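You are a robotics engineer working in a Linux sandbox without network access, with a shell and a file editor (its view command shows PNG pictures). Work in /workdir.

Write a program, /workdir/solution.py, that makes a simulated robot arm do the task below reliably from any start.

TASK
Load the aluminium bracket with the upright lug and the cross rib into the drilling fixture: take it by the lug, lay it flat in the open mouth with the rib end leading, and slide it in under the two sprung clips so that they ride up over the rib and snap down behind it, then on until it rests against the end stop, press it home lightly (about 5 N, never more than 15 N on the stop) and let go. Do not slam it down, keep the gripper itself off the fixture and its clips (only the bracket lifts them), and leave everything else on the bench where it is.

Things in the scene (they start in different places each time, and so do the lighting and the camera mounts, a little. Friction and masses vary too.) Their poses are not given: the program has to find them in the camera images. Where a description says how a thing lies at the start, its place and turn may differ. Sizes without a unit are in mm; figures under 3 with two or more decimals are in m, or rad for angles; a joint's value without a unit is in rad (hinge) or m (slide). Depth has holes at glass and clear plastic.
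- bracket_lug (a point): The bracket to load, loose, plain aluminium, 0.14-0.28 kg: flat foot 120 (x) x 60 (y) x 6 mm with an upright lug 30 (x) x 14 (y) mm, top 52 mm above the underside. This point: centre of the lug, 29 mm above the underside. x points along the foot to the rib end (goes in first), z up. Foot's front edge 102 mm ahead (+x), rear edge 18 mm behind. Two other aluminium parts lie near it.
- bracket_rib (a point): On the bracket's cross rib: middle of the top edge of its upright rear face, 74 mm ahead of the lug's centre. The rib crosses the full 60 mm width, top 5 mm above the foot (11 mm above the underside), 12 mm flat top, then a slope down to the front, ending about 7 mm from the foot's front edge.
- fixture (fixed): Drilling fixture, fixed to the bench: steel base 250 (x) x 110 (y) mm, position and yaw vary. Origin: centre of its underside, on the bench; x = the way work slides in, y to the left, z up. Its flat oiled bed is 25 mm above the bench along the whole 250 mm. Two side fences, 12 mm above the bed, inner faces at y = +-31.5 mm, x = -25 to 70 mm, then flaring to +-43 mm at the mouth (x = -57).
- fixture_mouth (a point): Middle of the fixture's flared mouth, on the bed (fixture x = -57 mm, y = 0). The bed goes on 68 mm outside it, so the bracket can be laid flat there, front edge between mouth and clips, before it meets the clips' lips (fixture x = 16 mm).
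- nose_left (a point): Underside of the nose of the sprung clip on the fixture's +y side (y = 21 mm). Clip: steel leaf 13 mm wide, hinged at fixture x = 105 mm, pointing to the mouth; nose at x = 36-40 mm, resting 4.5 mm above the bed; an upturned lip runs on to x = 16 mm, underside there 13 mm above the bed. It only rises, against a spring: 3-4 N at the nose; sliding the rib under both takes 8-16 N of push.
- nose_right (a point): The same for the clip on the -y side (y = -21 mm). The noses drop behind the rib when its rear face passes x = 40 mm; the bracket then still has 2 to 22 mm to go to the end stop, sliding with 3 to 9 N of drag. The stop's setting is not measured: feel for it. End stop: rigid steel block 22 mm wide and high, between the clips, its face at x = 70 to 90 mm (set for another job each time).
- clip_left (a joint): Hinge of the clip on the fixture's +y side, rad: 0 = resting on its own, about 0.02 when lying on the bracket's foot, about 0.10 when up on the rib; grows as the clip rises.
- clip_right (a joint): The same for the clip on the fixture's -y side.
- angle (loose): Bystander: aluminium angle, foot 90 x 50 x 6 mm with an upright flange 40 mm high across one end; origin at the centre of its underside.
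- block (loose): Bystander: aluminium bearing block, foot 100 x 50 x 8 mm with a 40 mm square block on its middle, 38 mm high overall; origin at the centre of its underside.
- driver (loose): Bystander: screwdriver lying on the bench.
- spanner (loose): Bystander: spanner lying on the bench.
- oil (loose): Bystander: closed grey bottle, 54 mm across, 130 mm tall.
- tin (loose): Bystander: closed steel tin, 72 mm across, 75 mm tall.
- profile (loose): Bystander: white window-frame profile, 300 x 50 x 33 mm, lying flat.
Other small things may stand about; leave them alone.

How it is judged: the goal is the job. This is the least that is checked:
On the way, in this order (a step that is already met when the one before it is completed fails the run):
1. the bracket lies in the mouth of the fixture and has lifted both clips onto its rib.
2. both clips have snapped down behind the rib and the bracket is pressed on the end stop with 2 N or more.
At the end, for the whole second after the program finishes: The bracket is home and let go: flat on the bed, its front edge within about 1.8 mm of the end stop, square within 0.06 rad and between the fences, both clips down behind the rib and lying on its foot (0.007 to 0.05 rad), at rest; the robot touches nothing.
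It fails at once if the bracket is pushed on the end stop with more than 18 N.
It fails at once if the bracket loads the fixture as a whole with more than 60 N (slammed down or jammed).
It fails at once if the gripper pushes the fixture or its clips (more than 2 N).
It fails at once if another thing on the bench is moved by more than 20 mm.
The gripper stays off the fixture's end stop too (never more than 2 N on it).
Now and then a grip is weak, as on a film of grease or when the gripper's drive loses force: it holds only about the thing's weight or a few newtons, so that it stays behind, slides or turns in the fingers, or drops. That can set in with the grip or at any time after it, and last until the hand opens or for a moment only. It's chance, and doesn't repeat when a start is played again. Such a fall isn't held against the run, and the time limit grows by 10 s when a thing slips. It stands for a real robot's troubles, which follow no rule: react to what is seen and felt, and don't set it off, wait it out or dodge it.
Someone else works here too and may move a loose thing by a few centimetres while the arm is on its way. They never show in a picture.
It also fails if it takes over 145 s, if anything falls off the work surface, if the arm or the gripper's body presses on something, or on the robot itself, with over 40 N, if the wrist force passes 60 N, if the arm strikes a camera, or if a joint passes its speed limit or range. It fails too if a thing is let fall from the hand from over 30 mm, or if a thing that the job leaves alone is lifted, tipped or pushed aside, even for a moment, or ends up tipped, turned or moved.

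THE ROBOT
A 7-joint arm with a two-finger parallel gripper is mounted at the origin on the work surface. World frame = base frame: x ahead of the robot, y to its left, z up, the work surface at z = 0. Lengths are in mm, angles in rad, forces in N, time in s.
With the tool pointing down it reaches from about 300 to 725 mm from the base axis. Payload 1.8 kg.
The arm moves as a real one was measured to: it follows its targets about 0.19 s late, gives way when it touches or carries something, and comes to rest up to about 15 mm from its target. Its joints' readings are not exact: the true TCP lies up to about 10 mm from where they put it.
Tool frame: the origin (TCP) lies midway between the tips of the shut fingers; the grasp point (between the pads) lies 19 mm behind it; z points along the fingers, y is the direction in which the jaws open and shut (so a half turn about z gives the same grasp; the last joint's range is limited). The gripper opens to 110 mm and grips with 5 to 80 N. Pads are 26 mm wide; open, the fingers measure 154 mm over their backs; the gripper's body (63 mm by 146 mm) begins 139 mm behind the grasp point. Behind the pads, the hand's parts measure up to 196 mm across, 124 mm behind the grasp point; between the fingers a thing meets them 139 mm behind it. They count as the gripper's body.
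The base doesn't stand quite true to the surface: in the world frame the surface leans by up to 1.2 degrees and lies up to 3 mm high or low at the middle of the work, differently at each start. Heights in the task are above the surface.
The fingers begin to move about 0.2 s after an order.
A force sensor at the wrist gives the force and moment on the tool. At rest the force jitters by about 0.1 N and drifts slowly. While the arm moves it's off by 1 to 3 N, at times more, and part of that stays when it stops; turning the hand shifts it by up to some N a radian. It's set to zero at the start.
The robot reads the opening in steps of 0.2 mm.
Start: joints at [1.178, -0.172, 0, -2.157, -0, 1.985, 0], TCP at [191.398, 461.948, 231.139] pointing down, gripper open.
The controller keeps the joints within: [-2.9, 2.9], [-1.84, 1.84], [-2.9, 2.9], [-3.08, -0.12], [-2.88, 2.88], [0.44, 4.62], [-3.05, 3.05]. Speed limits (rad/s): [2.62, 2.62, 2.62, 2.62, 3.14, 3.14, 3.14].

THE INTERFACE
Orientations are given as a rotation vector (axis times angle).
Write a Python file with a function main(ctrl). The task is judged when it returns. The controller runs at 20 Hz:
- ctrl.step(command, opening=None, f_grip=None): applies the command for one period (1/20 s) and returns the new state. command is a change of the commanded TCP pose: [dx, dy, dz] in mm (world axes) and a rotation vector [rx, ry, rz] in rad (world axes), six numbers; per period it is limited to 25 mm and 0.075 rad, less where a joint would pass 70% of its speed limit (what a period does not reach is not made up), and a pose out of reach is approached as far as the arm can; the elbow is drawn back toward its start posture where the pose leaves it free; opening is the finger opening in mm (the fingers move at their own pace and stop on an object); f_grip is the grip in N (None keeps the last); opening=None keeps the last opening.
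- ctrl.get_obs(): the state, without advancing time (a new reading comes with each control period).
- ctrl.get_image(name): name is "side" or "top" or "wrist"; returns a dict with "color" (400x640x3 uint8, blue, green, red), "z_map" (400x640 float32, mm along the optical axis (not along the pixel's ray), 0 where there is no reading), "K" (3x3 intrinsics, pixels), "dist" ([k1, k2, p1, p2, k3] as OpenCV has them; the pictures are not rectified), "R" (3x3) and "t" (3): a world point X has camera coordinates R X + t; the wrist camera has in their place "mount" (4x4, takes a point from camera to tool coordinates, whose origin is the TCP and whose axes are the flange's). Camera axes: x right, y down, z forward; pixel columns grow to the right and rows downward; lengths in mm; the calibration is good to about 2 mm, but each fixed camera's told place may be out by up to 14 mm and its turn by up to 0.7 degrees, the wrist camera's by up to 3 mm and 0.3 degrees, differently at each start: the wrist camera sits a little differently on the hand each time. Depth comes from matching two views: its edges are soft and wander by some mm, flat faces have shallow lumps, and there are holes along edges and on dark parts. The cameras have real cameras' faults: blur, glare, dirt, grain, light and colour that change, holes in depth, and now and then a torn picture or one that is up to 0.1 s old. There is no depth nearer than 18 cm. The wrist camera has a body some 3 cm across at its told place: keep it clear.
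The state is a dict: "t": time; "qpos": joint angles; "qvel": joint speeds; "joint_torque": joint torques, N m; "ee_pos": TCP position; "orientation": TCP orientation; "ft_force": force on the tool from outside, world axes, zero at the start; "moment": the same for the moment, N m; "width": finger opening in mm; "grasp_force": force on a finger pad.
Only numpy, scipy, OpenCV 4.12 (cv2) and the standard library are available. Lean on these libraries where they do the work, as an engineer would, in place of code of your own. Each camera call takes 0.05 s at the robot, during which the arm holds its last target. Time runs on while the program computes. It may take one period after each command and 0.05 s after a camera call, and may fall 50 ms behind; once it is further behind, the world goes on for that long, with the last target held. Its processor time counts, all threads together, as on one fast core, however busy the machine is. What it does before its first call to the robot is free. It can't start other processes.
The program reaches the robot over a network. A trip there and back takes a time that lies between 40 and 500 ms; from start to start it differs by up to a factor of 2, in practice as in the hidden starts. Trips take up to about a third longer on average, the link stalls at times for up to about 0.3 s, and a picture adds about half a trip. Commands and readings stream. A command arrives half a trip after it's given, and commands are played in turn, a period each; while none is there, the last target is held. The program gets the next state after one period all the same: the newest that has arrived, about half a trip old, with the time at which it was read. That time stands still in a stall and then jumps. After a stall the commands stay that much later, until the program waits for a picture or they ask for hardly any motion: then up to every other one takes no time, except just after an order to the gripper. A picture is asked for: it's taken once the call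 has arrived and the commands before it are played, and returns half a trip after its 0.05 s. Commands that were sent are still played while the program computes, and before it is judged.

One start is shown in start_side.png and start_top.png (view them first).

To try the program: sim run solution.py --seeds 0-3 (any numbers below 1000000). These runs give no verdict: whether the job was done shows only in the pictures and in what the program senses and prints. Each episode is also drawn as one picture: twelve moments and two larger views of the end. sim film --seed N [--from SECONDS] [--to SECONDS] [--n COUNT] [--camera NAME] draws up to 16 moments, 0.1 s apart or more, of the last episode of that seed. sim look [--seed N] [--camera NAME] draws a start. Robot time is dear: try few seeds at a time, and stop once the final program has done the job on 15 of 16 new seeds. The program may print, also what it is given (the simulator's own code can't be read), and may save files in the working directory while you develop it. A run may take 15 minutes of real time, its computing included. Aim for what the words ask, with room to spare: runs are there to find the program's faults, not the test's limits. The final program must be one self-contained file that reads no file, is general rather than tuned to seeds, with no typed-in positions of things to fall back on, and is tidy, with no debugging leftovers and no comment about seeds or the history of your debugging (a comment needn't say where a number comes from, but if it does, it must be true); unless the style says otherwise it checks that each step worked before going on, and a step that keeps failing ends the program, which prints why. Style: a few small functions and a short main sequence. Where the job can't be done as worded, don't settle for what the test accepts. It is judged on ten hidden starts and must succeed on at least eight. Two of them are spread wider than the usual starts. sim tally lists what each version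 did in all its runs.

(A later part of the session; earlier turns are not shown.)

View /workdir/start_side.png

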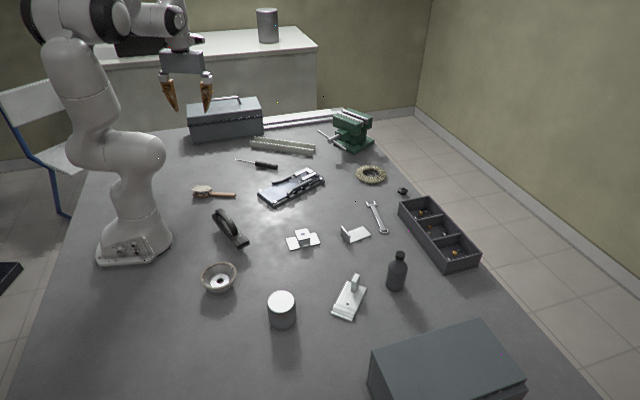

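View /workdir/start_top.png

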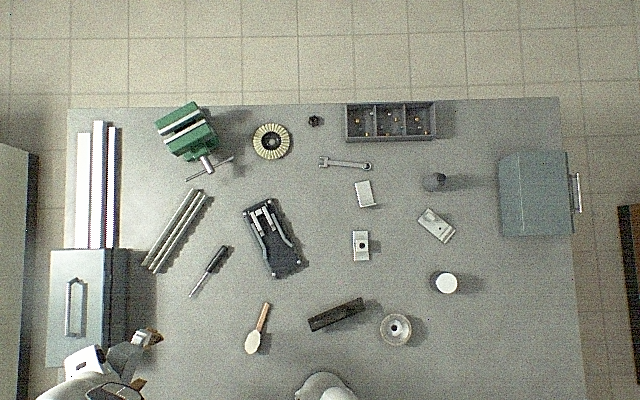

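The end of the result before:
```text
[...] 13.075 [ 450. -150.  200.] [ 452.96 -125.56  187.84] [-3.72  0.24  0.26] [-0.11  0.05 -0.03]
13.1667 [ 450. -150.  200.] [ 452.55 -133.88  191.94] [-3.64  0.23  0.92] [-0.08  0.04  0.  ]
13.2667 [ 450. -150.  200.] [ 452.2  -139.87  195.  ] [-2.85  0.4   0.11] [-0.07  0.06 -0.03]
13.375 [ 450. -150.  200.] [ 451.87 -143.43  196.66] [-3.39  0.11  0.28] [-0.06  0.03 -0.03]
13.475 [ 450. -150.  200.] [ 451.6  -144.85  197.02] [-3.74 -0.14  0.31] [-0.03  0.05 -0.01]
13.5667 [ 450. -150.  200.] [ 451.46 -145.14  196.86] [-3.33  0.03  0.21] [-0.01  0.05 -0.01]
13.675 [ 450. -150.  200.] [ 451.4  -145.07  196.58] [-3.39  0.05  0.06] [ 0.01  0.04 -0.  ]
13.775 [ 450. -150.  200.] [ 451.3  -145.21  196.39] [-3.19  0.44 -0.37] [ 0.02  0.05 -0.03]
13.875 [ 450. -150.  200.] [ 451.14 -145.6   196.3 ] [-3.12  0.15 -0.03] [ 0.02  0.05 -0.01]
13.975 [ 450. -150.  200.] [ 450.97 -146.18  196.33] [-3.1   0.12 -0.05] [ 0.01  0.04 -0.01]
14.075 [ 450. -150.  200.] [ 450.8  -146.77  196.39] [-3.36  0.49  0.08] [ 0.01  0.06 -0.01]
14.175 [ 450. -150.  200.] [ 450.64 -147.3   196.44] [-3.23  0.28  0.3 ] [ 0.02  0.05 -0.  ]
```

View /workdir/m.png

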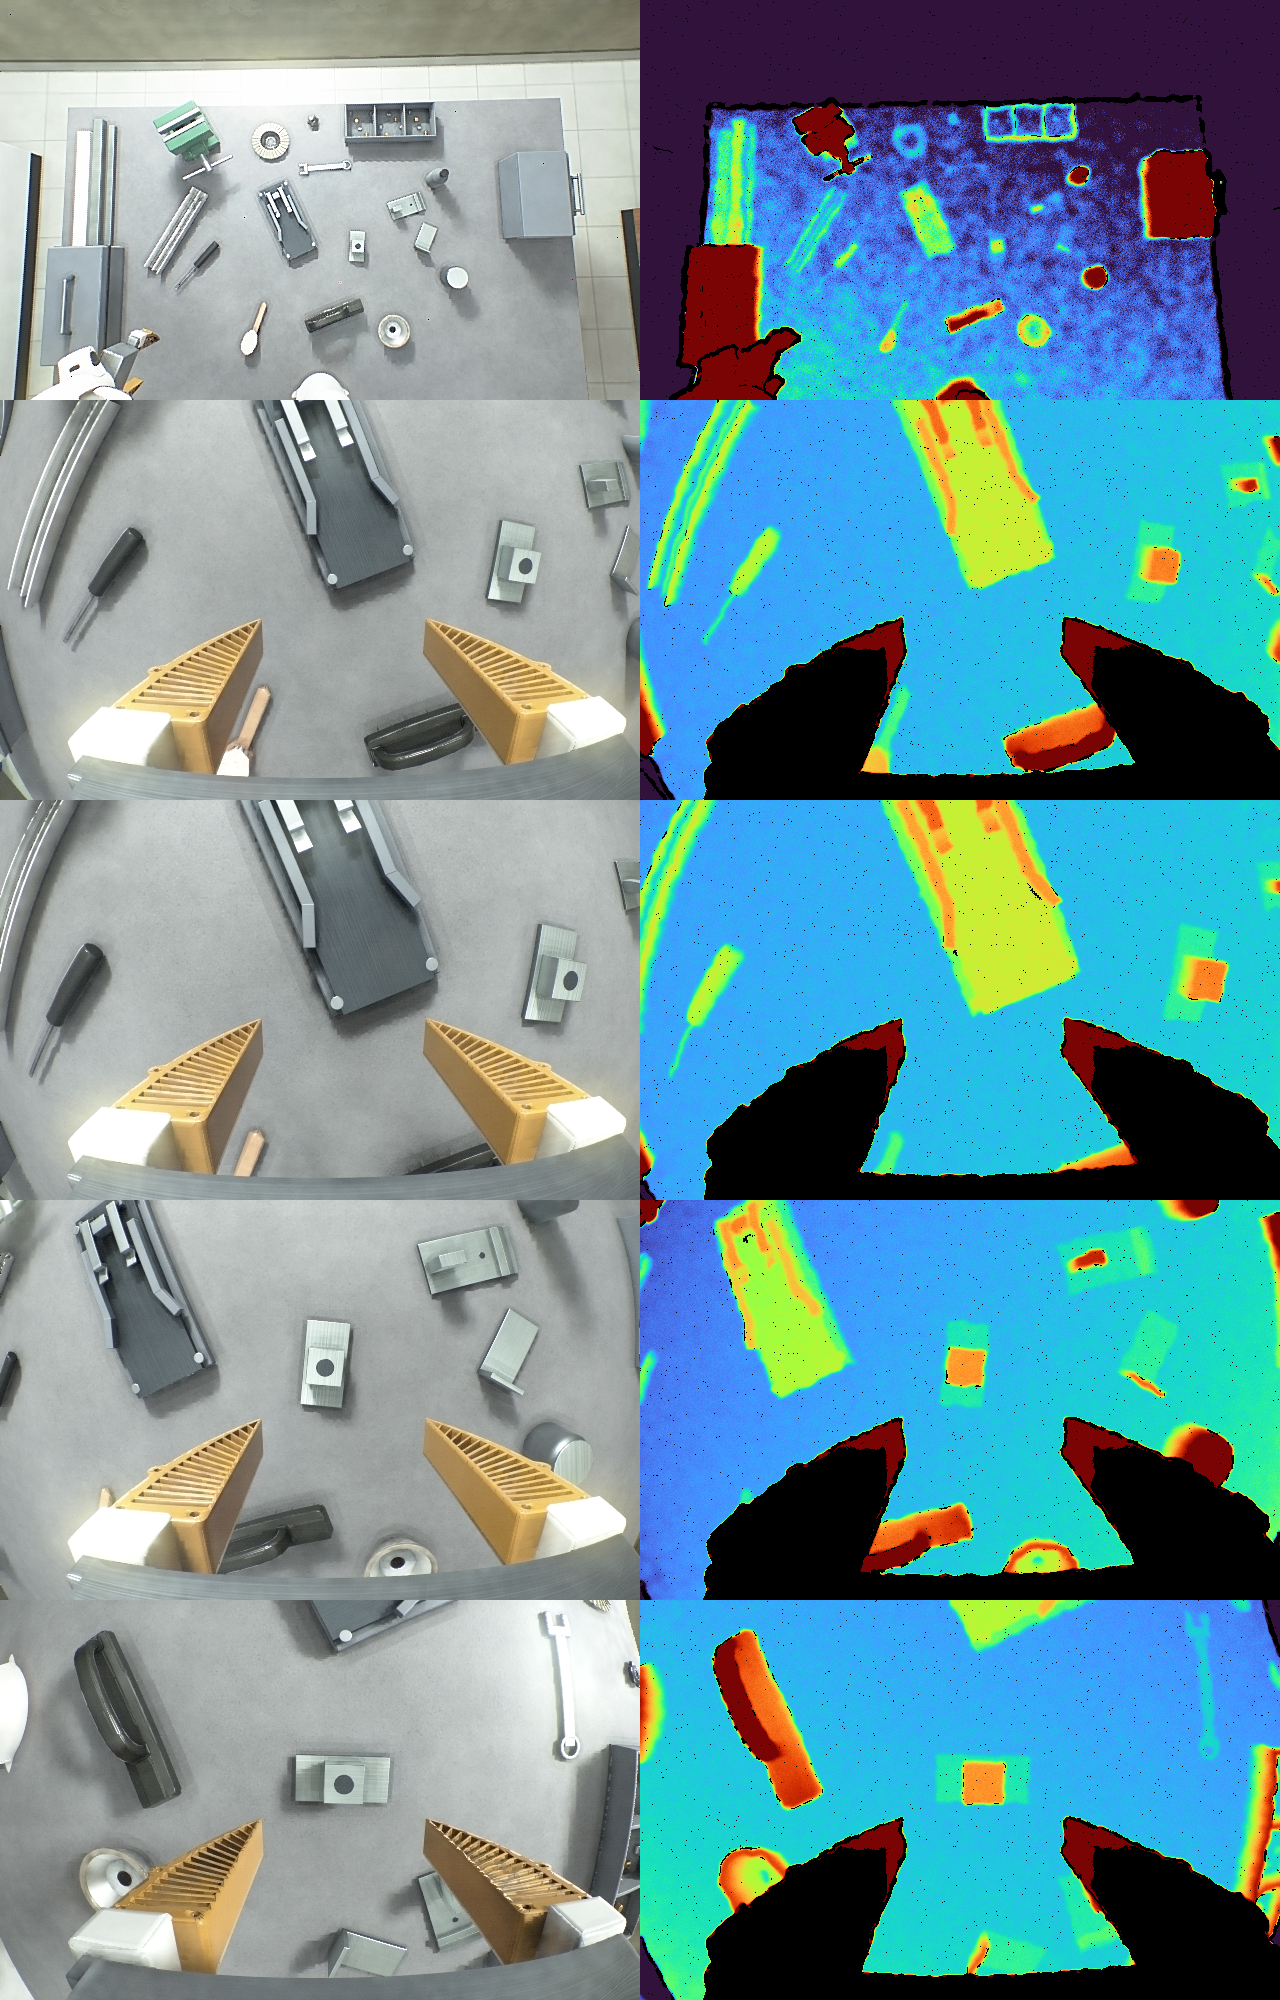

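```bash
cd /workdir; cat > base.py <<'E'
"""Load the lugged bracket into the drilling fixture, by wrist camera and wrist force.

Units are mm, rad, N and s. Poses are 4x4 matrices with x ahead and z up; the "hand"
frame is the tool frame turned over, so that the camera sits on its +x side.
"""
import cv2
import numpy as np
from scipy import ndimage, optimize
from scipy.spatial.transform import Rotation

TOOL_TO_HAND = np.diag([1.0, -1.0, -1.0, 1.0])
BED = 25
HALF = 160


class Failure(Exception):
    """A step did not work."""


def pose(x=0, y=0, z=0, roll=0, pitch=0, yaw=0):
    T = np.eye(4)
    T[:3, :3] = Rotation.from_euler("xyz", [roll, pitch, yaw]).as_matrix()
    T[:3, 3] = x, y, z
    return T


def coords(T):
    return np.r_[T[:3, 3], Rotation.from_matrix(T[:3, :3]).as_euler("xyz")]


def offset(frame, T):
    """Coordinates of pose T in the given frame."""
    return coords(np.linalg.solve(frame, T))


def local(frame, points):
    return (points - frame[:3, 3]) @ frame[:3, :3]


def twist(T):
    """Yaw counted from the arm's own direction: about what the last joint has to turn."""
    return (coords(T)[5] - np.arctan2(T[1, 3], T[0, 3]) + np.pi) % (2 * np.pi) - np.pi


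def box(x0, x1, y0, y1):
    return [(x0, y0), (x1, y0), (x1, y1), (x0, y1)]


def relief(*faces):
    """Height map [x, y], 1 mm a cell, of a part given as (height, outline of its +y half)."""
    heights = np.zeros((2 * HALF + 1, 2 * HALF + 1), np.float32)
    fine = cv2.resize(heights, None, fx=5, fy=5)
    for height, outline in faces:
        for side in (1, -1):
            corners = (np.array(outline)[:, ::-1] * (side, 1) + HALF) * 5 + 2
            cv2.fillPoly(fine, [np.int32(corners)], height)
    return cv2.resize(fine, heights.shape, interpolation=cv2.INTER_AREA)


BRACKET = relief((6, box(-18, 102, 0, 30)), (11, box(74, 90.5, 0, 30)), (52, box(-15, 15, 0, 7)))
FIXTURE = relief((BED, box(-125, 125, 0, 55)),
                 (BED + 12, [(-57, 43), (-25, 31.5), (70, 31.5), (70, 39.5), (-24, 39.5), (-54, 50.5)]),
                 (BED + 12, box(16, 105, 14.5, 27.5)))


def cloud(image, hand):
    """World points of a wrist picture."""
    v, u = np.nonzero(image["z_map"][::2, ::2])
    rays = cv2.undistortPointsIter(2.0 * np.c_[u, v][:, None], image["K"], image["dist"], None, None,
                                   (cv2.TERM_CRITERIA_COUNT, 20, 0))[:, 0]
    points = np.c_[rays, np.ones(len(rays))] * image["z_map"][2 * v, 2 * u, None]
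    return local(np.linalg.inv(hand @ TOOL_TO_HAND @ image["mount"]), points[np.hypot(*rays.T) < 1.1])


def bench_frame(points):
    """The world frame, leaned and raised so that the bench seen is its plane z = 0."""
    low = points[np.abs(points[:, 2]) < 35][::5]
    A = np.c_[low[:, :2], np.ones(len(low))]
    triples = np.random.default_rng(0).integers(len(low), size=(100, 3))
    planes = (np.linalg.pinv(A[triples]) @ low[triples, 2:])[..., 0]
    plane = planes[(np.abs(planes @ A.T - low[:, 2]) < 2).sum(1).argmax()]
    for _ in range(3):
        on = np.abs(A @ plane - low[:, 2]) < 2
        plane = np.linalg.lstsq(A[on], low[on, 2], rcond=None)[0]
    return pose(z=plane[2], roll=np.arctan(plane[1]), pitch=-np.arctan(plane[0]))


def sample(heights, points):
    return ndimage.map_coordinates(heights, points[:, :2].T + HALF, order=1)


def search(points, model, bands, floor, cell=4, size=220):
    """Rough pose of a part standing on the plane `floor`: its best match over all places and turns."""
    p = local(floor, points)
    corner = np.median(p[:, :2], axis=0) - cell * size / 2
    ij = np.clip(np.rint((p[:, :2] - corner) / cell).astype(int), 0, size - 1)
    seen = np.full((size, size), -99, np.float32)
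    np.maximum.at(seen, tuple(ij.T), p[:, 2])
    seen = np.where(seen > -99, seen, cv2.dilate(seen, None))
    layers = [np.float32(np.digitize(seen, bands) == k) for k in range(1, len(bands))]
    grid = np.mgrid[-140:141:cell, -140:141:cell, 0:1].reshape(3, -1).T
    best = []
    for yaw in np.radians(np.arange(0, 360, 8)):
        shape = sample(model, local(pose(yaw=yaw), grid)).reshape(280 // cell + 1, -1)
        labels = np.digitize(shape, bands) * ndimage.binary_dilation(shape > 0, iterations=3)
        score = sum(cv2.filter2D(layer, -1, np.float32(labels == k) / np.sum(labels == k), borderType=cv2.BORDER_CONSTANT)
                    for k, layer in enumerate(layers, 1))
        best.append((score.max(), yaw, np.unravel_index(score.argmax(), score.shape)))
    sc, yaw, ij = max(best)
    return floor @ pose(*(corner + cell * np.array(ij)), yaw=yaw), sc


def refine(points, model, guess, free=(0, 1, 5)):
    """Fit the free coordinates of a part's pose to the points."""
    axes = np.eye(6)[list(free)] * [1, 1, 1, 0.02, 0.02, 0.02]
    around = cv2.dilate(model, np.ones((17, 17)))
    for blur in (4, 1.5):
        p = local(guess, points)
        p = p[(sample(around, p) > 0) & (p[:, 2] < model.max() + 15)]
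        soft = cv2.GaussianBlur(model, None, blur)

        def misfit(change):
            q = local(pose(*change @ axes), p)
            return q[:, 2] - sample(soft, q)

        fit = optimize.least_squares(misfit, np.zeros(len(free)), loss="cauchy", f_scale=blur, max_nfev=25, ftol=1e-5)
        guess = guess @ pose(*fit.x @ axes)
    return guess


def agreement(points, model, bands, T):
    """Share of points at the right height, in the worst of the part's height bands."""
    p = local(T, points)
    expected = sample(model, p)
    flat = sample(cv2.morphologyEx(model, cv2.MORPH_GRADIENT, np.ones((7, 7))), p) < 1
    band = np.digitize(expected, bands)
    return [(round(np.mean(np.digitize(p[flat & (band == k), 2], bands) == k),2), np.sum(flat & (band == k))) for k in range(2, len(bands))]
BB=(-4,3,30,60); FB=(-4,18,30,55)
E
cat > viz.py <<'E'
import pickle,cv2,numpy as np
from scipy.spatial.transform import Rotation as Ro
from scipy.interpolate import griddata
np.set_printoptions(precision=3,suppress=True,linewidth=200,legacy='1.25')
FL=np.diag([1.,-1,-1,1])
def hand(o):
    T=np.eye(4);T[:3,:3]=Ro.from_rotvec(o['orientation']).as_matrix();T[:3,3]=o['ee_pos'];return T@FL
def bx(a,b,c,d,h): return [(a,c,h),(b,c,h),(b,d,h),(a,d,h),(a,c,h)]
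BL=[bx(-18,102,-30,30,6),bx(74,86,-30,30,11),bx(-15,15,-7,7,52)]
FLn=[bx(-125,125,-55,55,25)]+[[(-57,43*s,37),(-25,31.5*s,37),(70,31.5*s,37)] for s in(1,-1)]+[[(16,14.5*s,39),(16,27.5*s,39)] for s in (1,-1)]
def draw(im,H,items,s=2):
    c=cv2.resize(im['color'],None,fx=s,fy=s,interpolation=cv2.INTER_CUBIC)
    for T,L in items:
        M=np.linalg.inv(H@FL@im['mount'])@T
        for l in L:
            l=np.array(l,float);P=np.vstack([np.linspace(a,b,10) for a,b in zip(l,l[1:])])@M[:3,:3].T+M[:3,3]
            uv=cv2.projectPoints(P,np.zeros(3),np.zeros(3),im['K'],im['dist'])[0][:,0]
            cv2.polylines(c,[np.int32(((uv+.5)*s-.5)*16)],False,(0,0,255),1,cv2.LINE_AA,4)
    return c
E
cat > t1.py <<'E'
from base import *; from viz import *; import time
cv2.setNumThreads(1)
D=pickle.load(open('data/ex1_0.pkl','rb'))
for n,im,o in D['im']:
    if n!='wrist':continue
    t=time.time();H=hand(o);P=cloud(im,H);B=bench_frame(P);print('bench',coords(B),time.time()-t)
    it=[]
    for M,b,L in((BRACKET,BB,BL),(FIXTURE,FB,FLn)):
        t=time.time();T,s=search(P,M,b,B);t1=time.time();T2=refine(P,M,T);print('  ',s,coords(T2),agreement(P,M,b,T2),t1-t,time.time()-t1);it.append((T2,L))
    if o['t']>14 and o['t']<16: cv2.imwrite('m.png',draw(im,H,it))
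E
python3 t1.py 2>/dev/null
```

View /workdir/m.png

```text
bench [0.    0.    7.248 0.004 0.001 0.   ] 0.06529855728149414
   2.2079787 [158.009 222.99    7.975   0.003   0.003  -0.556] [(0.45, 321), (1.0, 16)] 0.39748144149780273 0.02148580551147461
   1.3459669 [252.022 148.132   7.567   0.003   0.003  -0.429] [(0.02, 888), (0.0, 49)] 0.3548705577850342 0.037482261657714844
bench [ 0.     0.     7.111 -0.009  0.004  0.   ] 0.040030479431152344
   2.1319833 [ 460.697 -151.033    6.784   -0.008    0.006    0.263] [(0.46, 566), (1.0, 16)] 0.44835352897644043 0.019662141799926758
   2.2090988 [573.54   93.09    4.107  -0.007   0.007   0.389] [(0.93, 2770), (1.0, 206)] 0.3445601463317871 0.056014299392700195
bench [ 0.     0.     7.659 -0.008  0.004 -0.   ] 0.03269839286804199
   2.1778483 [580.286  62.544   4.733   0.006  -0.007  -2.809] [(0.9, 1304), (0.82, 67)] 0.39981985092163086 0.022610902786254883
   1.9921384 [571.023  95.514   4.508  -0.006   0.007   0.405] [(0.93, 4124), (0.99, 245)] 0.357943058013916 0.06885480880737305
bench [ 0.     0.     7.299 -0.017  0.011 -0.   ] 0.04034996032714844
   2.7220294 [ 592.957 -274.174    5.351   -0.015   -0.013   -1.289] [(1.0, 637), (1.0, 27)] 0.4367365837097168 0.021136045455932617
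   2.4872355 [573.22   93.113  -0.545  -0.011   0.017   0.409] [(0.9, 2308), (0.97, 126)] 0.34175658226013184 0.03887319564819336
bench [ 0.     0.     6.497 -0.017  0.009  0.   ] 0.033448219299316406
   2.168555 [ 482.599 -143.232    4.785    0.018   -0.008    3.087] [(0.36, 1145), (1.0, 30)] 0.40137219429016113 0.018282413482666016
   1.6438384 [207.938 -32.156   5.242  -0.014  -0.013  -1.201] [(0.01, 1603), (0.33, 132)] 0.3557121753692627 0.05121731758117676
bench [ 0.     0.     6.996 -0.015  0.009  0.   ] 0.050048112869262695
   2.1781535 [ 484.346 -133.999    4.628    0.015   -0.008    3.072] [(0.44, 793), (1.0, 31)] 0.4087963104248047 0.018555641174316406
   1.594024 [  91.843 -244.759    9.78     0.014   -0.01    -3.069] [(0.24, 999), (0.0, 19)] 0.3601341247558594 0.03792881965637207
```

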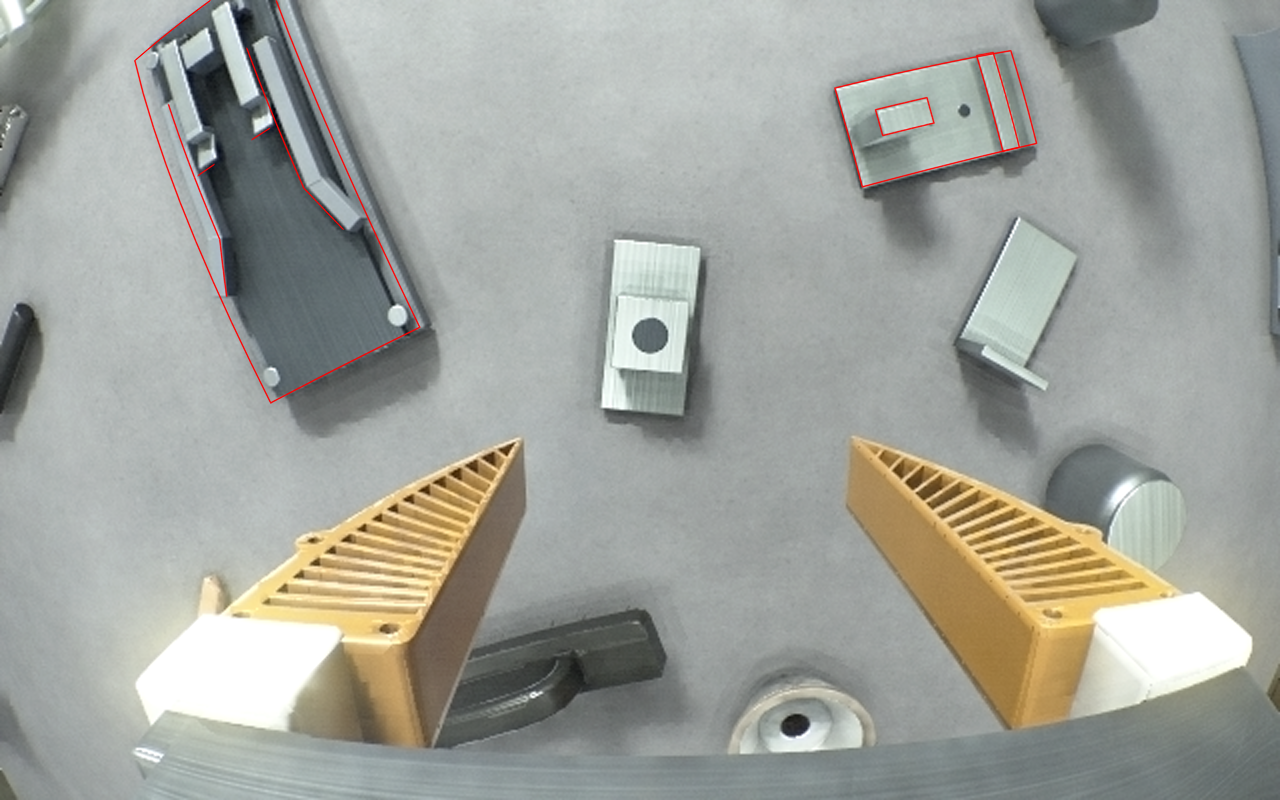

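```bash
cd /workdir; cat > wrap.py <<'E'

import pickle as _pk, os as _os
np.set_printoptions(precision=3,suppress=True,linewidth=200,legacy='1.25')
_main=main
class _C:
    def __init__(s,c): s.c=c;s.D={'log':[],'im':[],'ev':[]}
    def step(s,cmd,opening=None,f_grip=None):
        o=s.c.step(cmd,opening,f_grip);s.D['log'].append((np.array(cmd),opening,f_grip,o));return o
    def get_obs(s): return s.c.get_obs()
    def get_image(s,n):
        im=s.c.get_image(n);s.D['im'].append((n,im,s.c.get_obs()));return im
def _f(v):
    if isinstance(v,np.ndarray): return coords(v) if v.shape==(4,4) else v if v.size<10 else '..'
    if isinstance(v,tuple): return tuple(_f(x) for x in v)
    return round(v,2) if isinstance(v,float) else v
def main(ctrl):
    c=_C(ctrl)
    def tr(n,f):
        def g(*a,**k):
            r=f(*a,**k);t=c.get_obs()['t'];c.D['ev'].append((t,n,len(c.D['im'])-1,r if n not in('look',) else None))
            if n in _SHOW: print(f'[{t:.1f}] {n}',_f(r))
            return r
        return g
    for n in _TRACE+_SHOW: globals()[n]=tr(n,globals()[n])
    try: _main(c)
    finally:
        n='data/r%05d.pkl'%(int(abs(c.D['im'][0][1]['mount'][:3,3].sum())*1e4+c.D['im'][0][1]['color'].sum())%100000)
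        _pk.dump(c.D,open(n,'wb'));print(n)
E
cat > p2.py <<'E'

_TRACE=['refine'];_SHOW=['agreement']
class Arm:
    def __init__(self, ctrl):
        self.ctrl = ctrl
        self.obs = ctrl.get_obs()
        self.goal = self.hand()

    def hand(self):
        T = pose(*self.obs["ee_pos"])
        T[:3, :3] = Rotation.from_rotvec(self.obs["orientation"]).as_matrix()
        return T @ TOOL_TO_HAND

    def step(self, goal, trim=0, **grip):
        self.obs = self.ctrl.step(change(self.goal, goal) + trim, **grip)
        self.goal = goal

    def hold(self, seconds, **grip):
        for _ in range(round(seconds*20)):
            self.step(self.goal, **grip); grip={}

    def move(self, goal, speed=200):
        a, b = (np.r_[coords(T)[:5], np.arctan2(T[1, 3], T[0, 3]) + twist(T)] for T in (self.goal, goal))
        seconds = 0.4 + max(np.linalg.norm((b - a)[:3]) / speed, abs(b[5] - a[5]) / 0.85)
        for u in np.linspace(0, np.pi, int(seconds*20))[1:]:
            self.step(pose(*a + (b - a) * (1 - np.cos(u)) / 2))
        self.hold(0.8)

    def settle(self,T=4):
        for i in range(T*20):
            e=change(self.hand(), self.goal)
            if i%10==0: print('   e',e)
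            self.step(self.goal, 0.04*e)

def change(a,b):
    return np.r_[b[:3,3]-a[:3,3],Rotation.from_matrix(b[:3,:3]@a[:3,:3].T).as_rotvec()]
def look(arm):
    im=arm.ctrl.get_image('wrist');arm.obs=arm.ctrl.get_obs();P=cloud(im,arm.hand());return P,bench_frame(P)
def loc(P,B,M,b):
    T=refine(P,M,search(P,M,b,B)[0]);agreement(P,M,b,T);print(coords(T));return T
def main(ctrl):
    cv2.setNumThreads(1)
    arm=Arm(ctrl)
    arm.move(pose(500,-60,280),300)
    P,B=look(arm);F=loc(P,B,FIXTURE,FB);K=loc(P,B,BRACKET,BB)
    arm.move(F@pose(-60,0,130));P,B=look(arm);F=loc(P,B,FIXTURE,FB)
    arm.move(K@pose(z=160));arm.hold(.1,opening=50)
    arm.move(K@pose(z=75));P,B=look(arm);K=loc(P,B,BRACKET,BB)
    arm.move(K@pose(z=65));arm.settle(2)
    arm.move(K@pose(z=18),60);arm.settle();look(arm)
    arm.hold(2,opening=0,f_grip=60);print(arm.obs);look(arm)
    arm.move(K@pose(z=170),100);look(arm);print(arm.obs)
    arm.move(F@pose(-140,0,170));arm.move(F@pose(-140,0,25+18+25),100);arm.settle(3);look(arm)
    f0=arm.obs['ft_force']
    for i in range(200):
        e=change(arm.hand(),arm.goal);e[2]=0
        arm.step(arm.goal@pose(z=-.3),0.04*e)
        if arm.obs['ft_force'][2]-f0[2]>3.5:break
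    arm.hold(1);look(arm)
    for i in range(900):
        f=(arm.obs['ft_force']-f0)@F[:3,:3];x=offset(F,arm.hand())[0]+102
        e=change(arm.hand(),arm.goal);el=e[:3]@F[:3,:3]
        e[:3]=F[:3,:3]@[0,0.5*f[1]+(el[1] if x<-10 else 0),0.5*(f[2]-4)]
        arm.step(arm.goal@pose(.5 if x<22 else .15),0.04*e)
        if -f[0]>24 or (x>66 and -f[0]>13) or x>97:break
    arm.hold(2);look(arm)
    arm.hold(1.5,opening=40);look(arm)
    arm.move(arm.goal@pose(-10,0,70));look(arm)
E
cat base.py p2.py wrap.py > dev.py; sim run dev.py --seeds 1
```

```text
seed 1: ran (89.58 s, 1.64 s of it while the program computed)
  peaks (forces smoothed over 0.04 s; joint_speed as a share of its limit): {'wrist_N': 13.84, 'joint_speed': 0.26}
  printed:
    [4.0] agreement [(0.9, 2078), (1.0, 146)]
    [574.002  92.487   0.947  -0.009   0.012   0.397]
    [4.3] agreement [(0.99, 404), (1.0, 16)]
    [ 590.815 -276.769    5.516   -0.012   -0.01    -1.262]
    [7.5] agreement [(0.88, 4476), (1.0, 416)]
    [572.014  92.975   3.927  -0.008   0.008   0.406]
    [13.2] agreement [(0.95, 1693), (1.0, 59)]
    [ 596.08  -270.995    4.954   -0.014   -0.01    -1.262]
       e [ 1.946 -5.788 -0.394 -0.019 -0.008 -0.009]
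       e [ 2.094 -5.24  -0.218 -0.019 -0.008 -0.009]
       e [ 1.003 -3.141 -0.58  -0.012 -0.005 -0.006]
       e [-0.058 -1.173 -0.968 -0.005 -0.002 -0.003]
       e [-0.244  0.66   0.965  0.002 -0.002  0.001]
       e [-0.259  0.659  0.987  0.002 -0.001  0.001]
       e [-0.367  0.532  1.003  0.001 -0.001  0.001]
       e [-0.507  0.397  1.007  0.    -0.001  0.001]
       e [-0.585  0.338  0.994  0.    -0.     0.001]
       e [-0.609  0.294  1.016  0.    -0.     0.   ]
       e [-0.624  0.297  1.011 -0.    -0.     0.   ]
       e [-0.618  0.306  1.017 -0.    -0.     0.   ]
    {'t': 24.8833, 'qpos': array([-0.389,  0.519, -0.034, -1.786, -0.001,  2.301,  0.844]), 'qvel': array([-0.   , -0.   ,  0.001,  0.001, -0.001, -0.   , -0.   ]), 'joint_torque': array([ -0.791, -48.44 ,   0.717,  22.779,  -0.448,   3.305,   0.368]), 'ee_pos': array([ 596.968, -271.155,   21.924]), 'orientation': array([ 2.522, -1.843,  0.001]), 'ft_force': array([-4.829,  2.916,  0.272]), 'moment': array([ 0.079,  0.005, -0.087]), 'grasp_force': 59.975269242099785, 'width': 11.855999999999998}
    {'t': 28.7333, 'qpos': array([-0.389,  0.341, -0.029, -1.674, -0.002,  2.027,  0.844]), 'qvel': array([ 0., -0.,  0.,  0.,  0., -0.,  0.]), 'joint_torque': array([ -0.693, -47.399,   0.783,  27.455,  -0.319,   2.375,   0.327]), 'ee_pos': array([ 600.623, -268.137,  165.294]), 'orientation': array([ 2.531, -1.846,  0.022]), 'ft_force': array([-4.701,  3.39 , -2.53 ]), 'moment': array([ 0.133,  0.008, -0.062]), 'grasp_force': 59.97547093594221, 'width': 11.855999999999998}
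       e [ 4.96   3.167  1.344 -0.015 -0.006  0.017]
       e [ 4.928  2.827  1.293 -0.016 -0.006  0.017]
       e [ 4.375  0.28   1.097 -0.017 -0.004  0.012]
       e [ 3.729 -0.786  0.904 -0.013 -0.001  0.002]
       e [ 3.285 -0.363  0.785 -0.008  0.    -0.007]
       e [ 3.073  0.165  0.731 -0.004  0.001 -0.012]
    data/r56432.pkl
seed 1 drawn, picture: /workdir/pics/film_2_1.png
1 run
```

```bash
cd /workdir; cat >> viz.py <<'E'
def plot(t,series,fn='p.png',W=1500,Hh=210):
    rows=[]
    for name,Y in series:
        Y=np.array(Y).reshape(len(t),-1);c=np.full((Hh,W,3),255,'uint8');lo,hi=Y.min(),Y.max()+1e-6
        fx=lambda t:60+(t-t0)/(t1-t0)*(W-70);t0,t1=t[0],t[-1];fy=lambda y:Hh-18-(y-lo)/(hi-lo)*(Hh-28)
        st=10**np.floor(np.log10((hi-lo)/2));st*=1 if (hi-lo)/st<10 else 2
        for g in np.arange(np.ceil(lo/st)*st,hi,st):
            cv2.line(c,(60,int(fy(g))),(W,int(fy(g))),(220,)*3);cv2.putText(c,'%.3g'%round(g,4),(2,int(fy(g))+4),0,.4,(0,0,0))
        for g in np.arange(np.ceil(t0/2)*2,t1,2):
            cv2.line(c,(int(fx(g)),0),(int(fx(g)),Hh),(220,)*3);cv2.putText(c,'%d'%g,(int(fx(g)),Hh-3),0,.4,(0,0,0))
        for y,col in zip(Y.T,[(0,0,220),(0,150,0),(220,0,0)]): cv2.polylines(c,[np.int32(np.c_[fx(t),fy(y)])],False,col,1,cv2.LINE_AA)
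        cv2.putText(c,name,(70,15),0,.5,(0,0,0));rows.append(c)
    cv2.imwrite(fn,np.vstack(rows))
E
cat > t2.py <<'E'
from base import *; from viz import *
D=pickle.load(open('data/r56432.pkl','rb'))
R=[e for e in D['ev'] if e[1]=='refine'];F=R[2][3];K=R[3][3]
L=D['log'];t=np.array([l[3]['t'] for l in L]);C=np.cumsum([l[0] for l in L],0)[:,:3]+L[0][3]['ee_pos']
X=np.array([offset(F,hand(l[3])) for l in L]);f=np.array([l[3]['ft_force'] for l in L])@F[:3,:3];m=np.array([l[3]['moment'] for l in L])@F[:3,:3]
k=(t>39)&(t<86);i0=np.argmax(t>41)
plot(t[k],[('f',(f-f[i0])[k]),('m',(m-m[i0])[k]),('front',X[k,0]+102),('y,z',X[k,1:3]-[0,43]),('rot',X[k,3:]),('cmd-x',(local(F,C)-X[:,:3])[k]),('w',[l[3]['width'] for l,q in zip(L,k) if q])])
ims=[draw(D['im'][i][1],hand(D['im'][i][2]),[(F,FLn),(K,BL)],1.5) for i in (1,2,4,6,8,10)]
cv2.imwrite('m.png',np.vstack([np.hstack(ims[i:i+2]) for i in (0,2,4)]))
E
python3 t2.py
```

View /workdir/m.png

View /workdir/p.png

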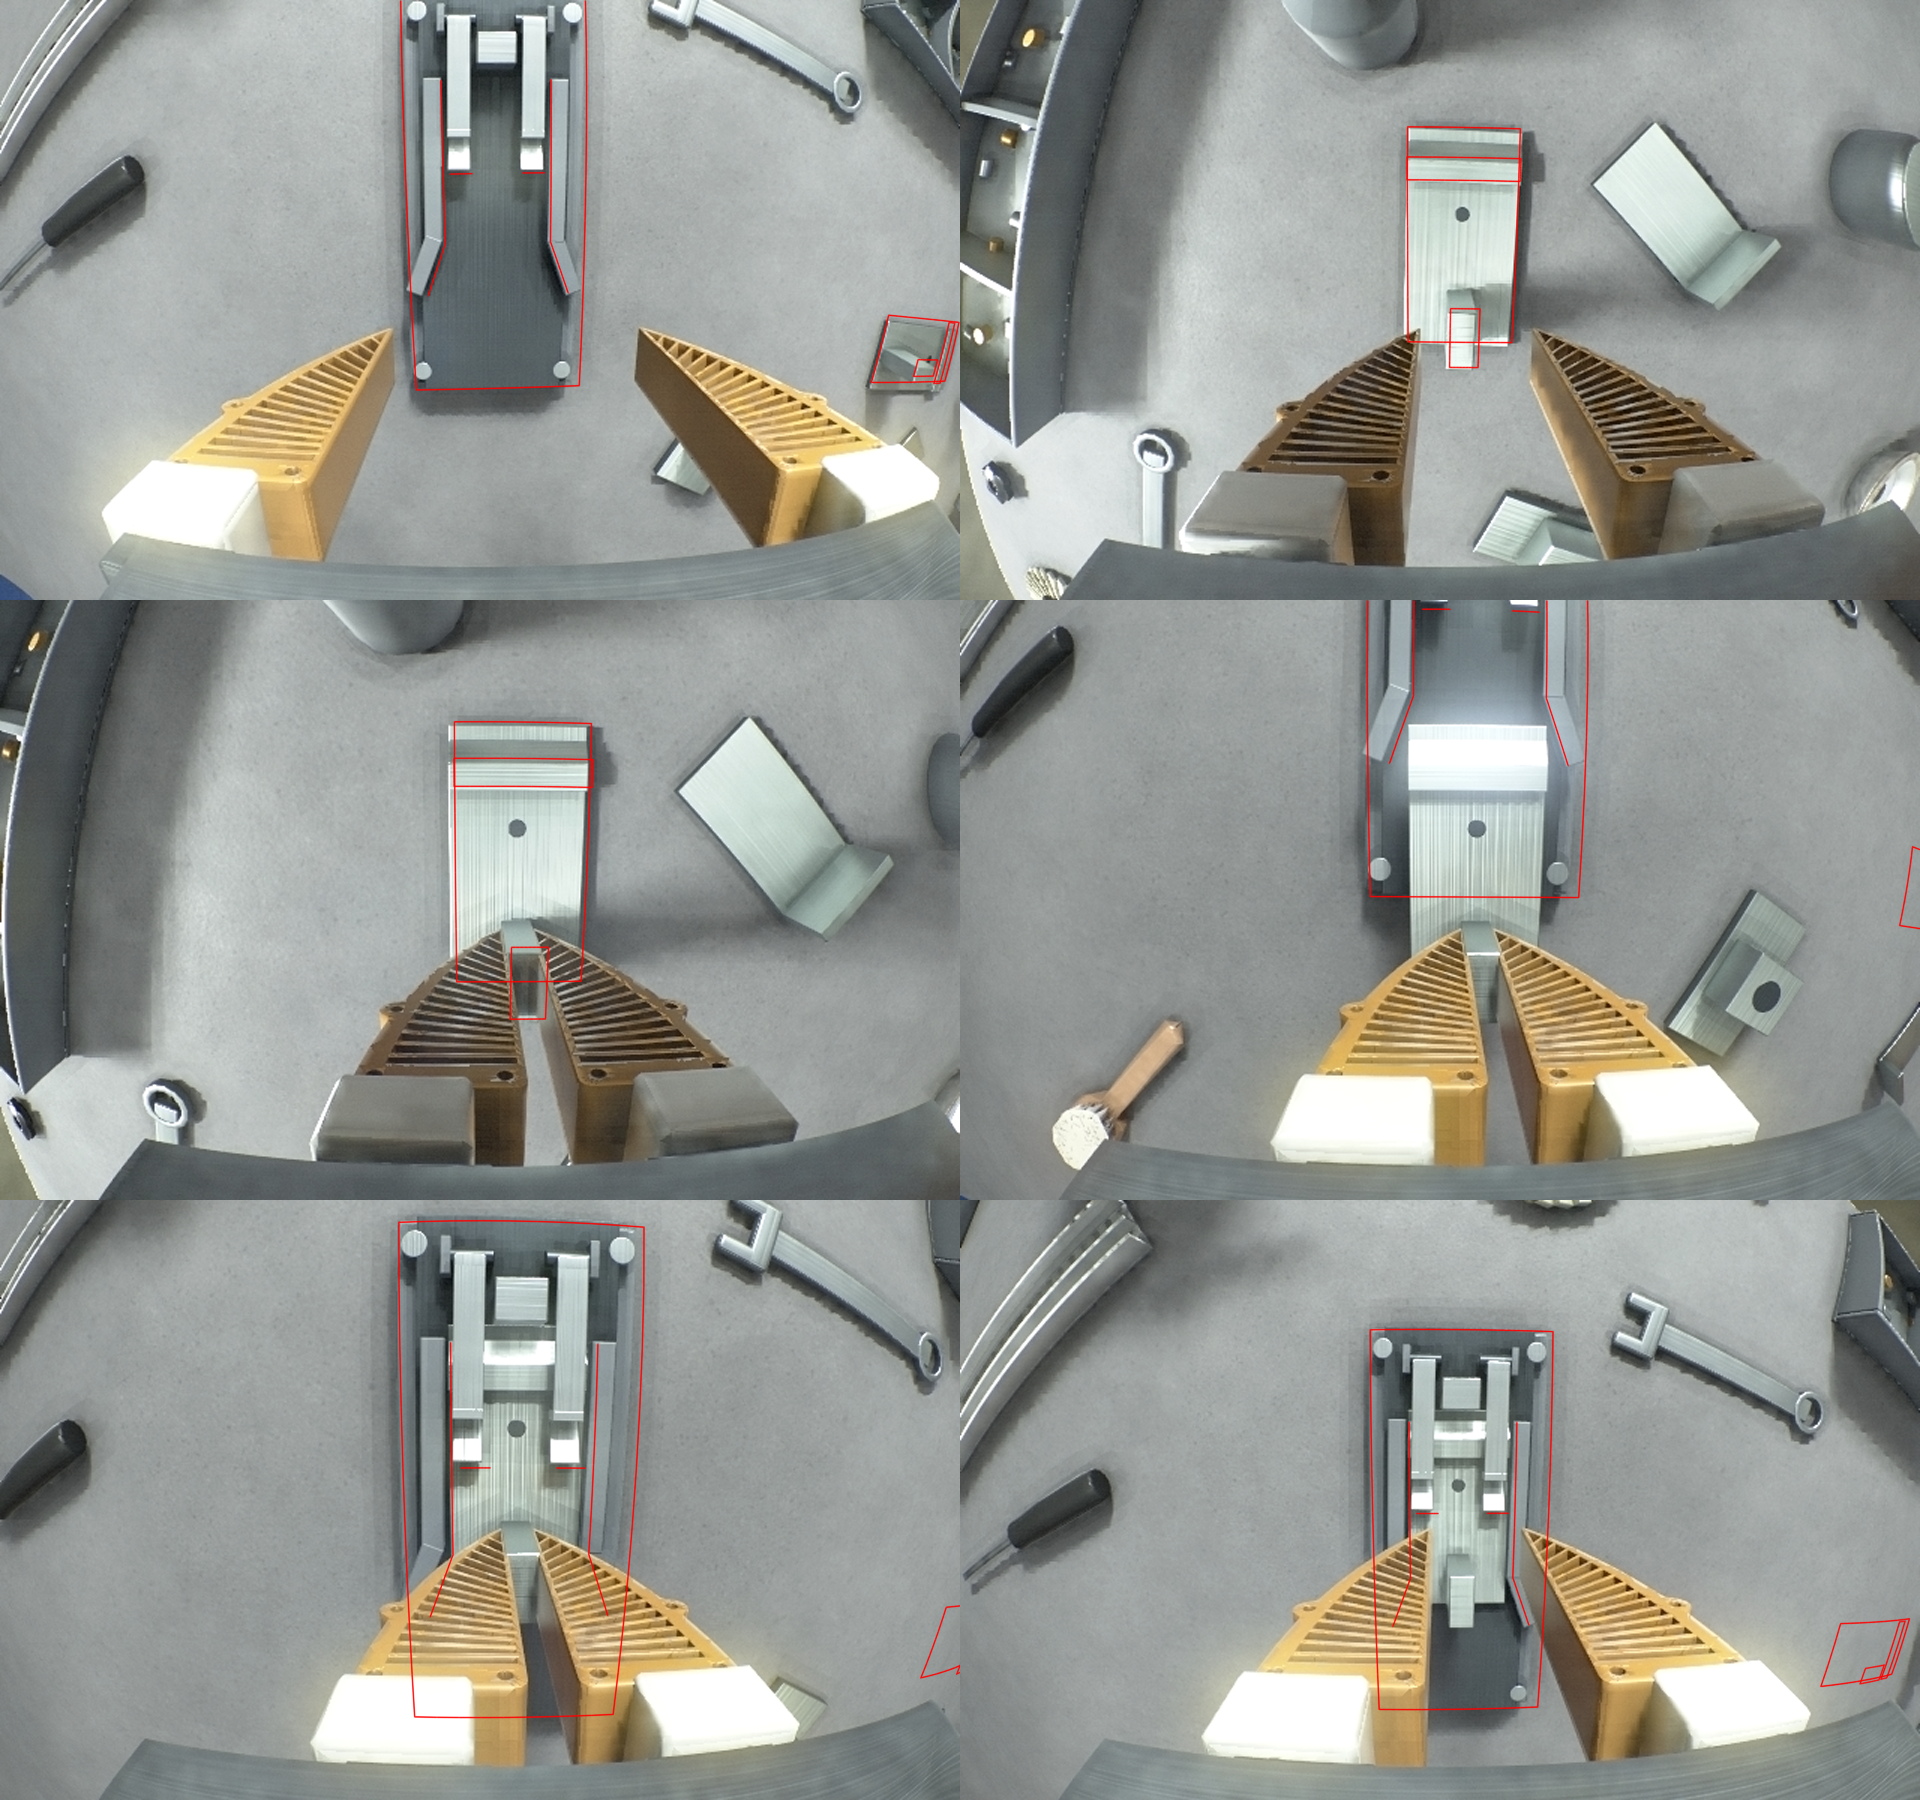

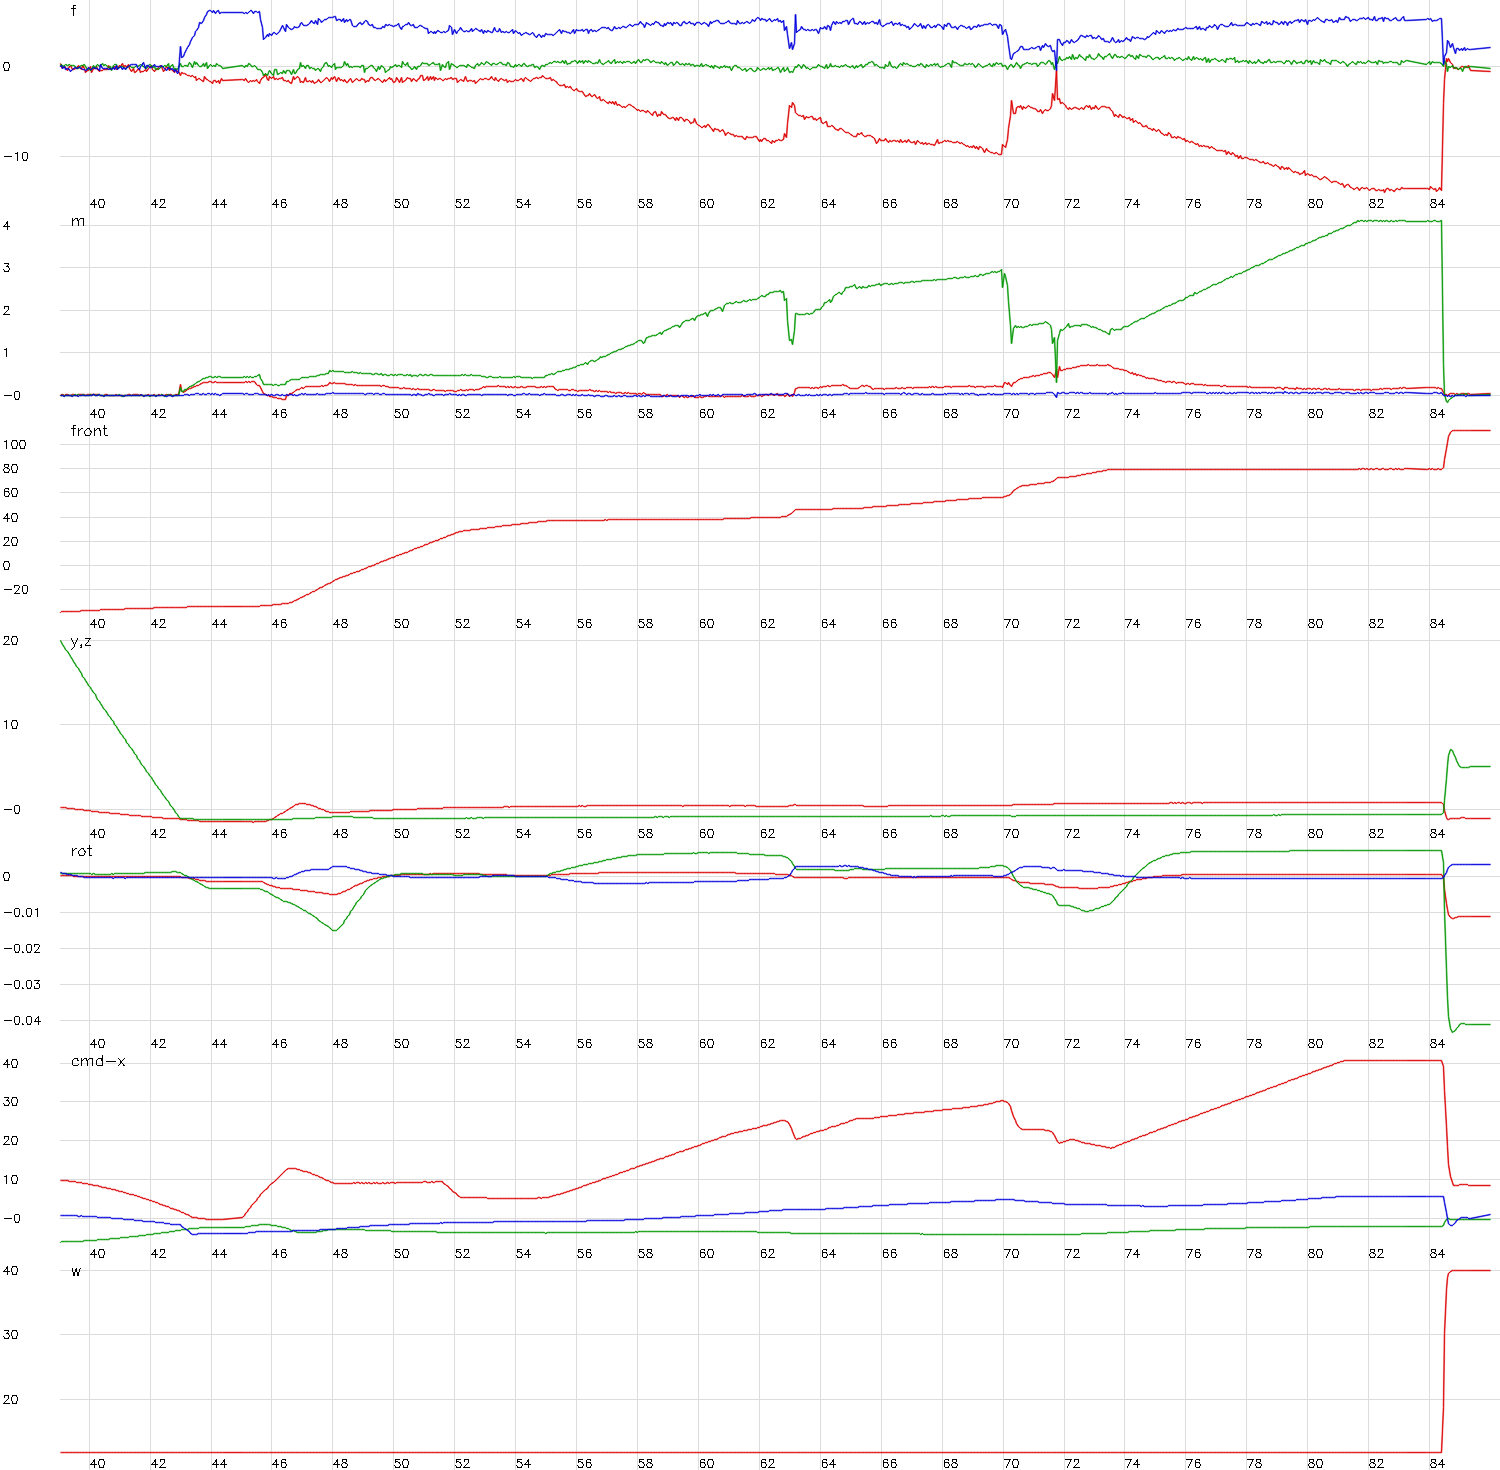

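```bash
cd /workdir; cat > t3.py <<'E'
from base import *; from viz import *
np.set_printoptions(precision=1)
D=pickle.load(open('data/r56432.pkl','rb'));out=[]
F=[e for e in D['ev'] if e[1]=='refine'][2][3]
for i in (1,6,8,10):
    n,im,o=D['im'][i];P=cloud(im,hand(o));B=bench_frame(P);c=offset(B,F);T=refine(P,FIXTURE,B@pose(c[0],c[1],yaw=c[5]));p=local(T,P);print(i,offset(F,T)*[1,1,1,1e3,1e3,1e3])
    g=griddata(p[:,:2],p[:,2],tuple(np.mgrid[-170:140:.5,-70:70:.5]),method='linear').T
    out.append(cv2.applyColorMap(np.clip(np.nan_to_num(g-15)*6,0,255).astype('uint8'),cv2.COLORMAP_TURBO))
    if i in(1,10):
        for nm,k in(('clip',abs(abs(p[:,1])-21)<3),('mid',abs(p[:,1])<4)):
            print(nm,{x:round(np.median(p[k&(abs(p[:,0]-x)<2),2])-25,1) for x in range(8,124,4)})
        k=abs(p[:,0]+5)<12;print({y:round(np.median(p[k&(abs(abs(p[:,1])-y)<1),2])-25,1) for y in range(24,62,2)})
cv2.imwrite('m.png',np.vstack([np.hstack(out[:2]),np.hstack(out[2:])]))
E
python3 t3.py 2>/dev/null
```

View /workdir/m.png

```text
1 [-0.2  0.3  0.   0.   0.  -3.6]
clip {8: 0.3, 12: 0.0, 16: 1.3, 20: 11.7, 24: 13.2, 28: 11.2, 32: 9.7, 36: 10.3, 40: 18.4, 44: 18.3, 48: 18.7, 52: 18.0, 56: 18.3, 60: 18.5, 64: 18.2, 68: 18.8, 72: 18.1, 76: 19.0, 80: 18.2, 84: 17.8, 88: 18.9, 92: 18.2, 96: 19.1, 100: 18.5, 104: 17.0, 108: 11.0, 112: 2.3, 116: 0.2, 120: -0.2}
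mid {8: -0.1, 12: -0.4, 16: -0.6, 20: -0.0, 24: 0.2, 28: 0.2, 32: -0.6, 36: 0.3, 40: 0.2, 44: 0.1, 48: -0.9, 52: -0.1, 56: 0.1, 60: 0.0, 64: -0.2, 68: -0.1, 72: 0.6, 76: 8.1, 80: 23.1, 84: 22.3, 88: 22.1, 92: 22.1, 96: 17.8, 100: 6.2, 104: 0.4, 108: -0.2, 112: 0.5, 116: -0.4, 120: -0.2}
{24: 0.2, 26: 0.4, 28: -0.1, 30: 0.7, 32: 9.4, 34: 11.4, 36: 12.1, 38: 12.0, 40: 11.8, 42: 8.0, 44: 2.2, 46: -3.2, 48: -7.0, 50: -7.8, 52: -8.2, 54: -10.8, 56: -16.2, 58: -21.2, 60: -24.6}
6 [  0.6   0.6   0.    1.2   1.3 -12.3]
8 [ 4.3  1.6  0.8  0.3 -2.  -0.7]
10 [ 2.   2.4  0.1  1.4 -0.2 -0.9]
clip {8: 116.0, 12: 112.6, 16: 117.0, 20: 118.2, 24: 13.5, 28: 12.0, 32: 11.3, 36: 16.3, 40: 19.7, 44: 19.6, 48: 19.9, 52: 19.6, 56: 19.6, 60: 19.6, 64: 19.3, 68: 19.1, 72: 19.7, 76: 19.7, 80: 19.5, 84: 19.4, 88: 19.0, 92: 19.1, 96: 18.9, 100: 18.5, 104: 11.6, 108: 4.1, 112: 0.4, 116: -0.3, 120: -0.8}
mid {8: 6.0, 12: 5.8, 16: 6.3, 20: 6.0, 24: 6.1, 28: 6.5, 32: 5.9, 36: 6.5, 40: 5.8, 44: 6.4, 48: 10.4, 52: 10.9, 56: 10.8, 60: 10.5, 64: 8.4, 68: 7.0, 72: 6.7, 76: 20.7, 80: 22.5, 84: 22.3, 88: 21.8, 92: 19.4, 96: 1.1, 100: -0.2, 104: -0.3, 108: 0.1, 112: -0.2, 116: -0.0, 120: -0.3}
{24: 104.0, 26: 7.2, 28: 6.4, 30: 8.2, 32: 10.9, 34: 12.8, 36: 12.5, 38: 11.6, 40: 12.1, 42: 8.4, 44: 1.4, 46: -3.4, 48: -6.2, 50: -7.8, 52: -8.0, 54: -8.7, 56: -16.2, 58: -15.9, 60: -23.8}
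```

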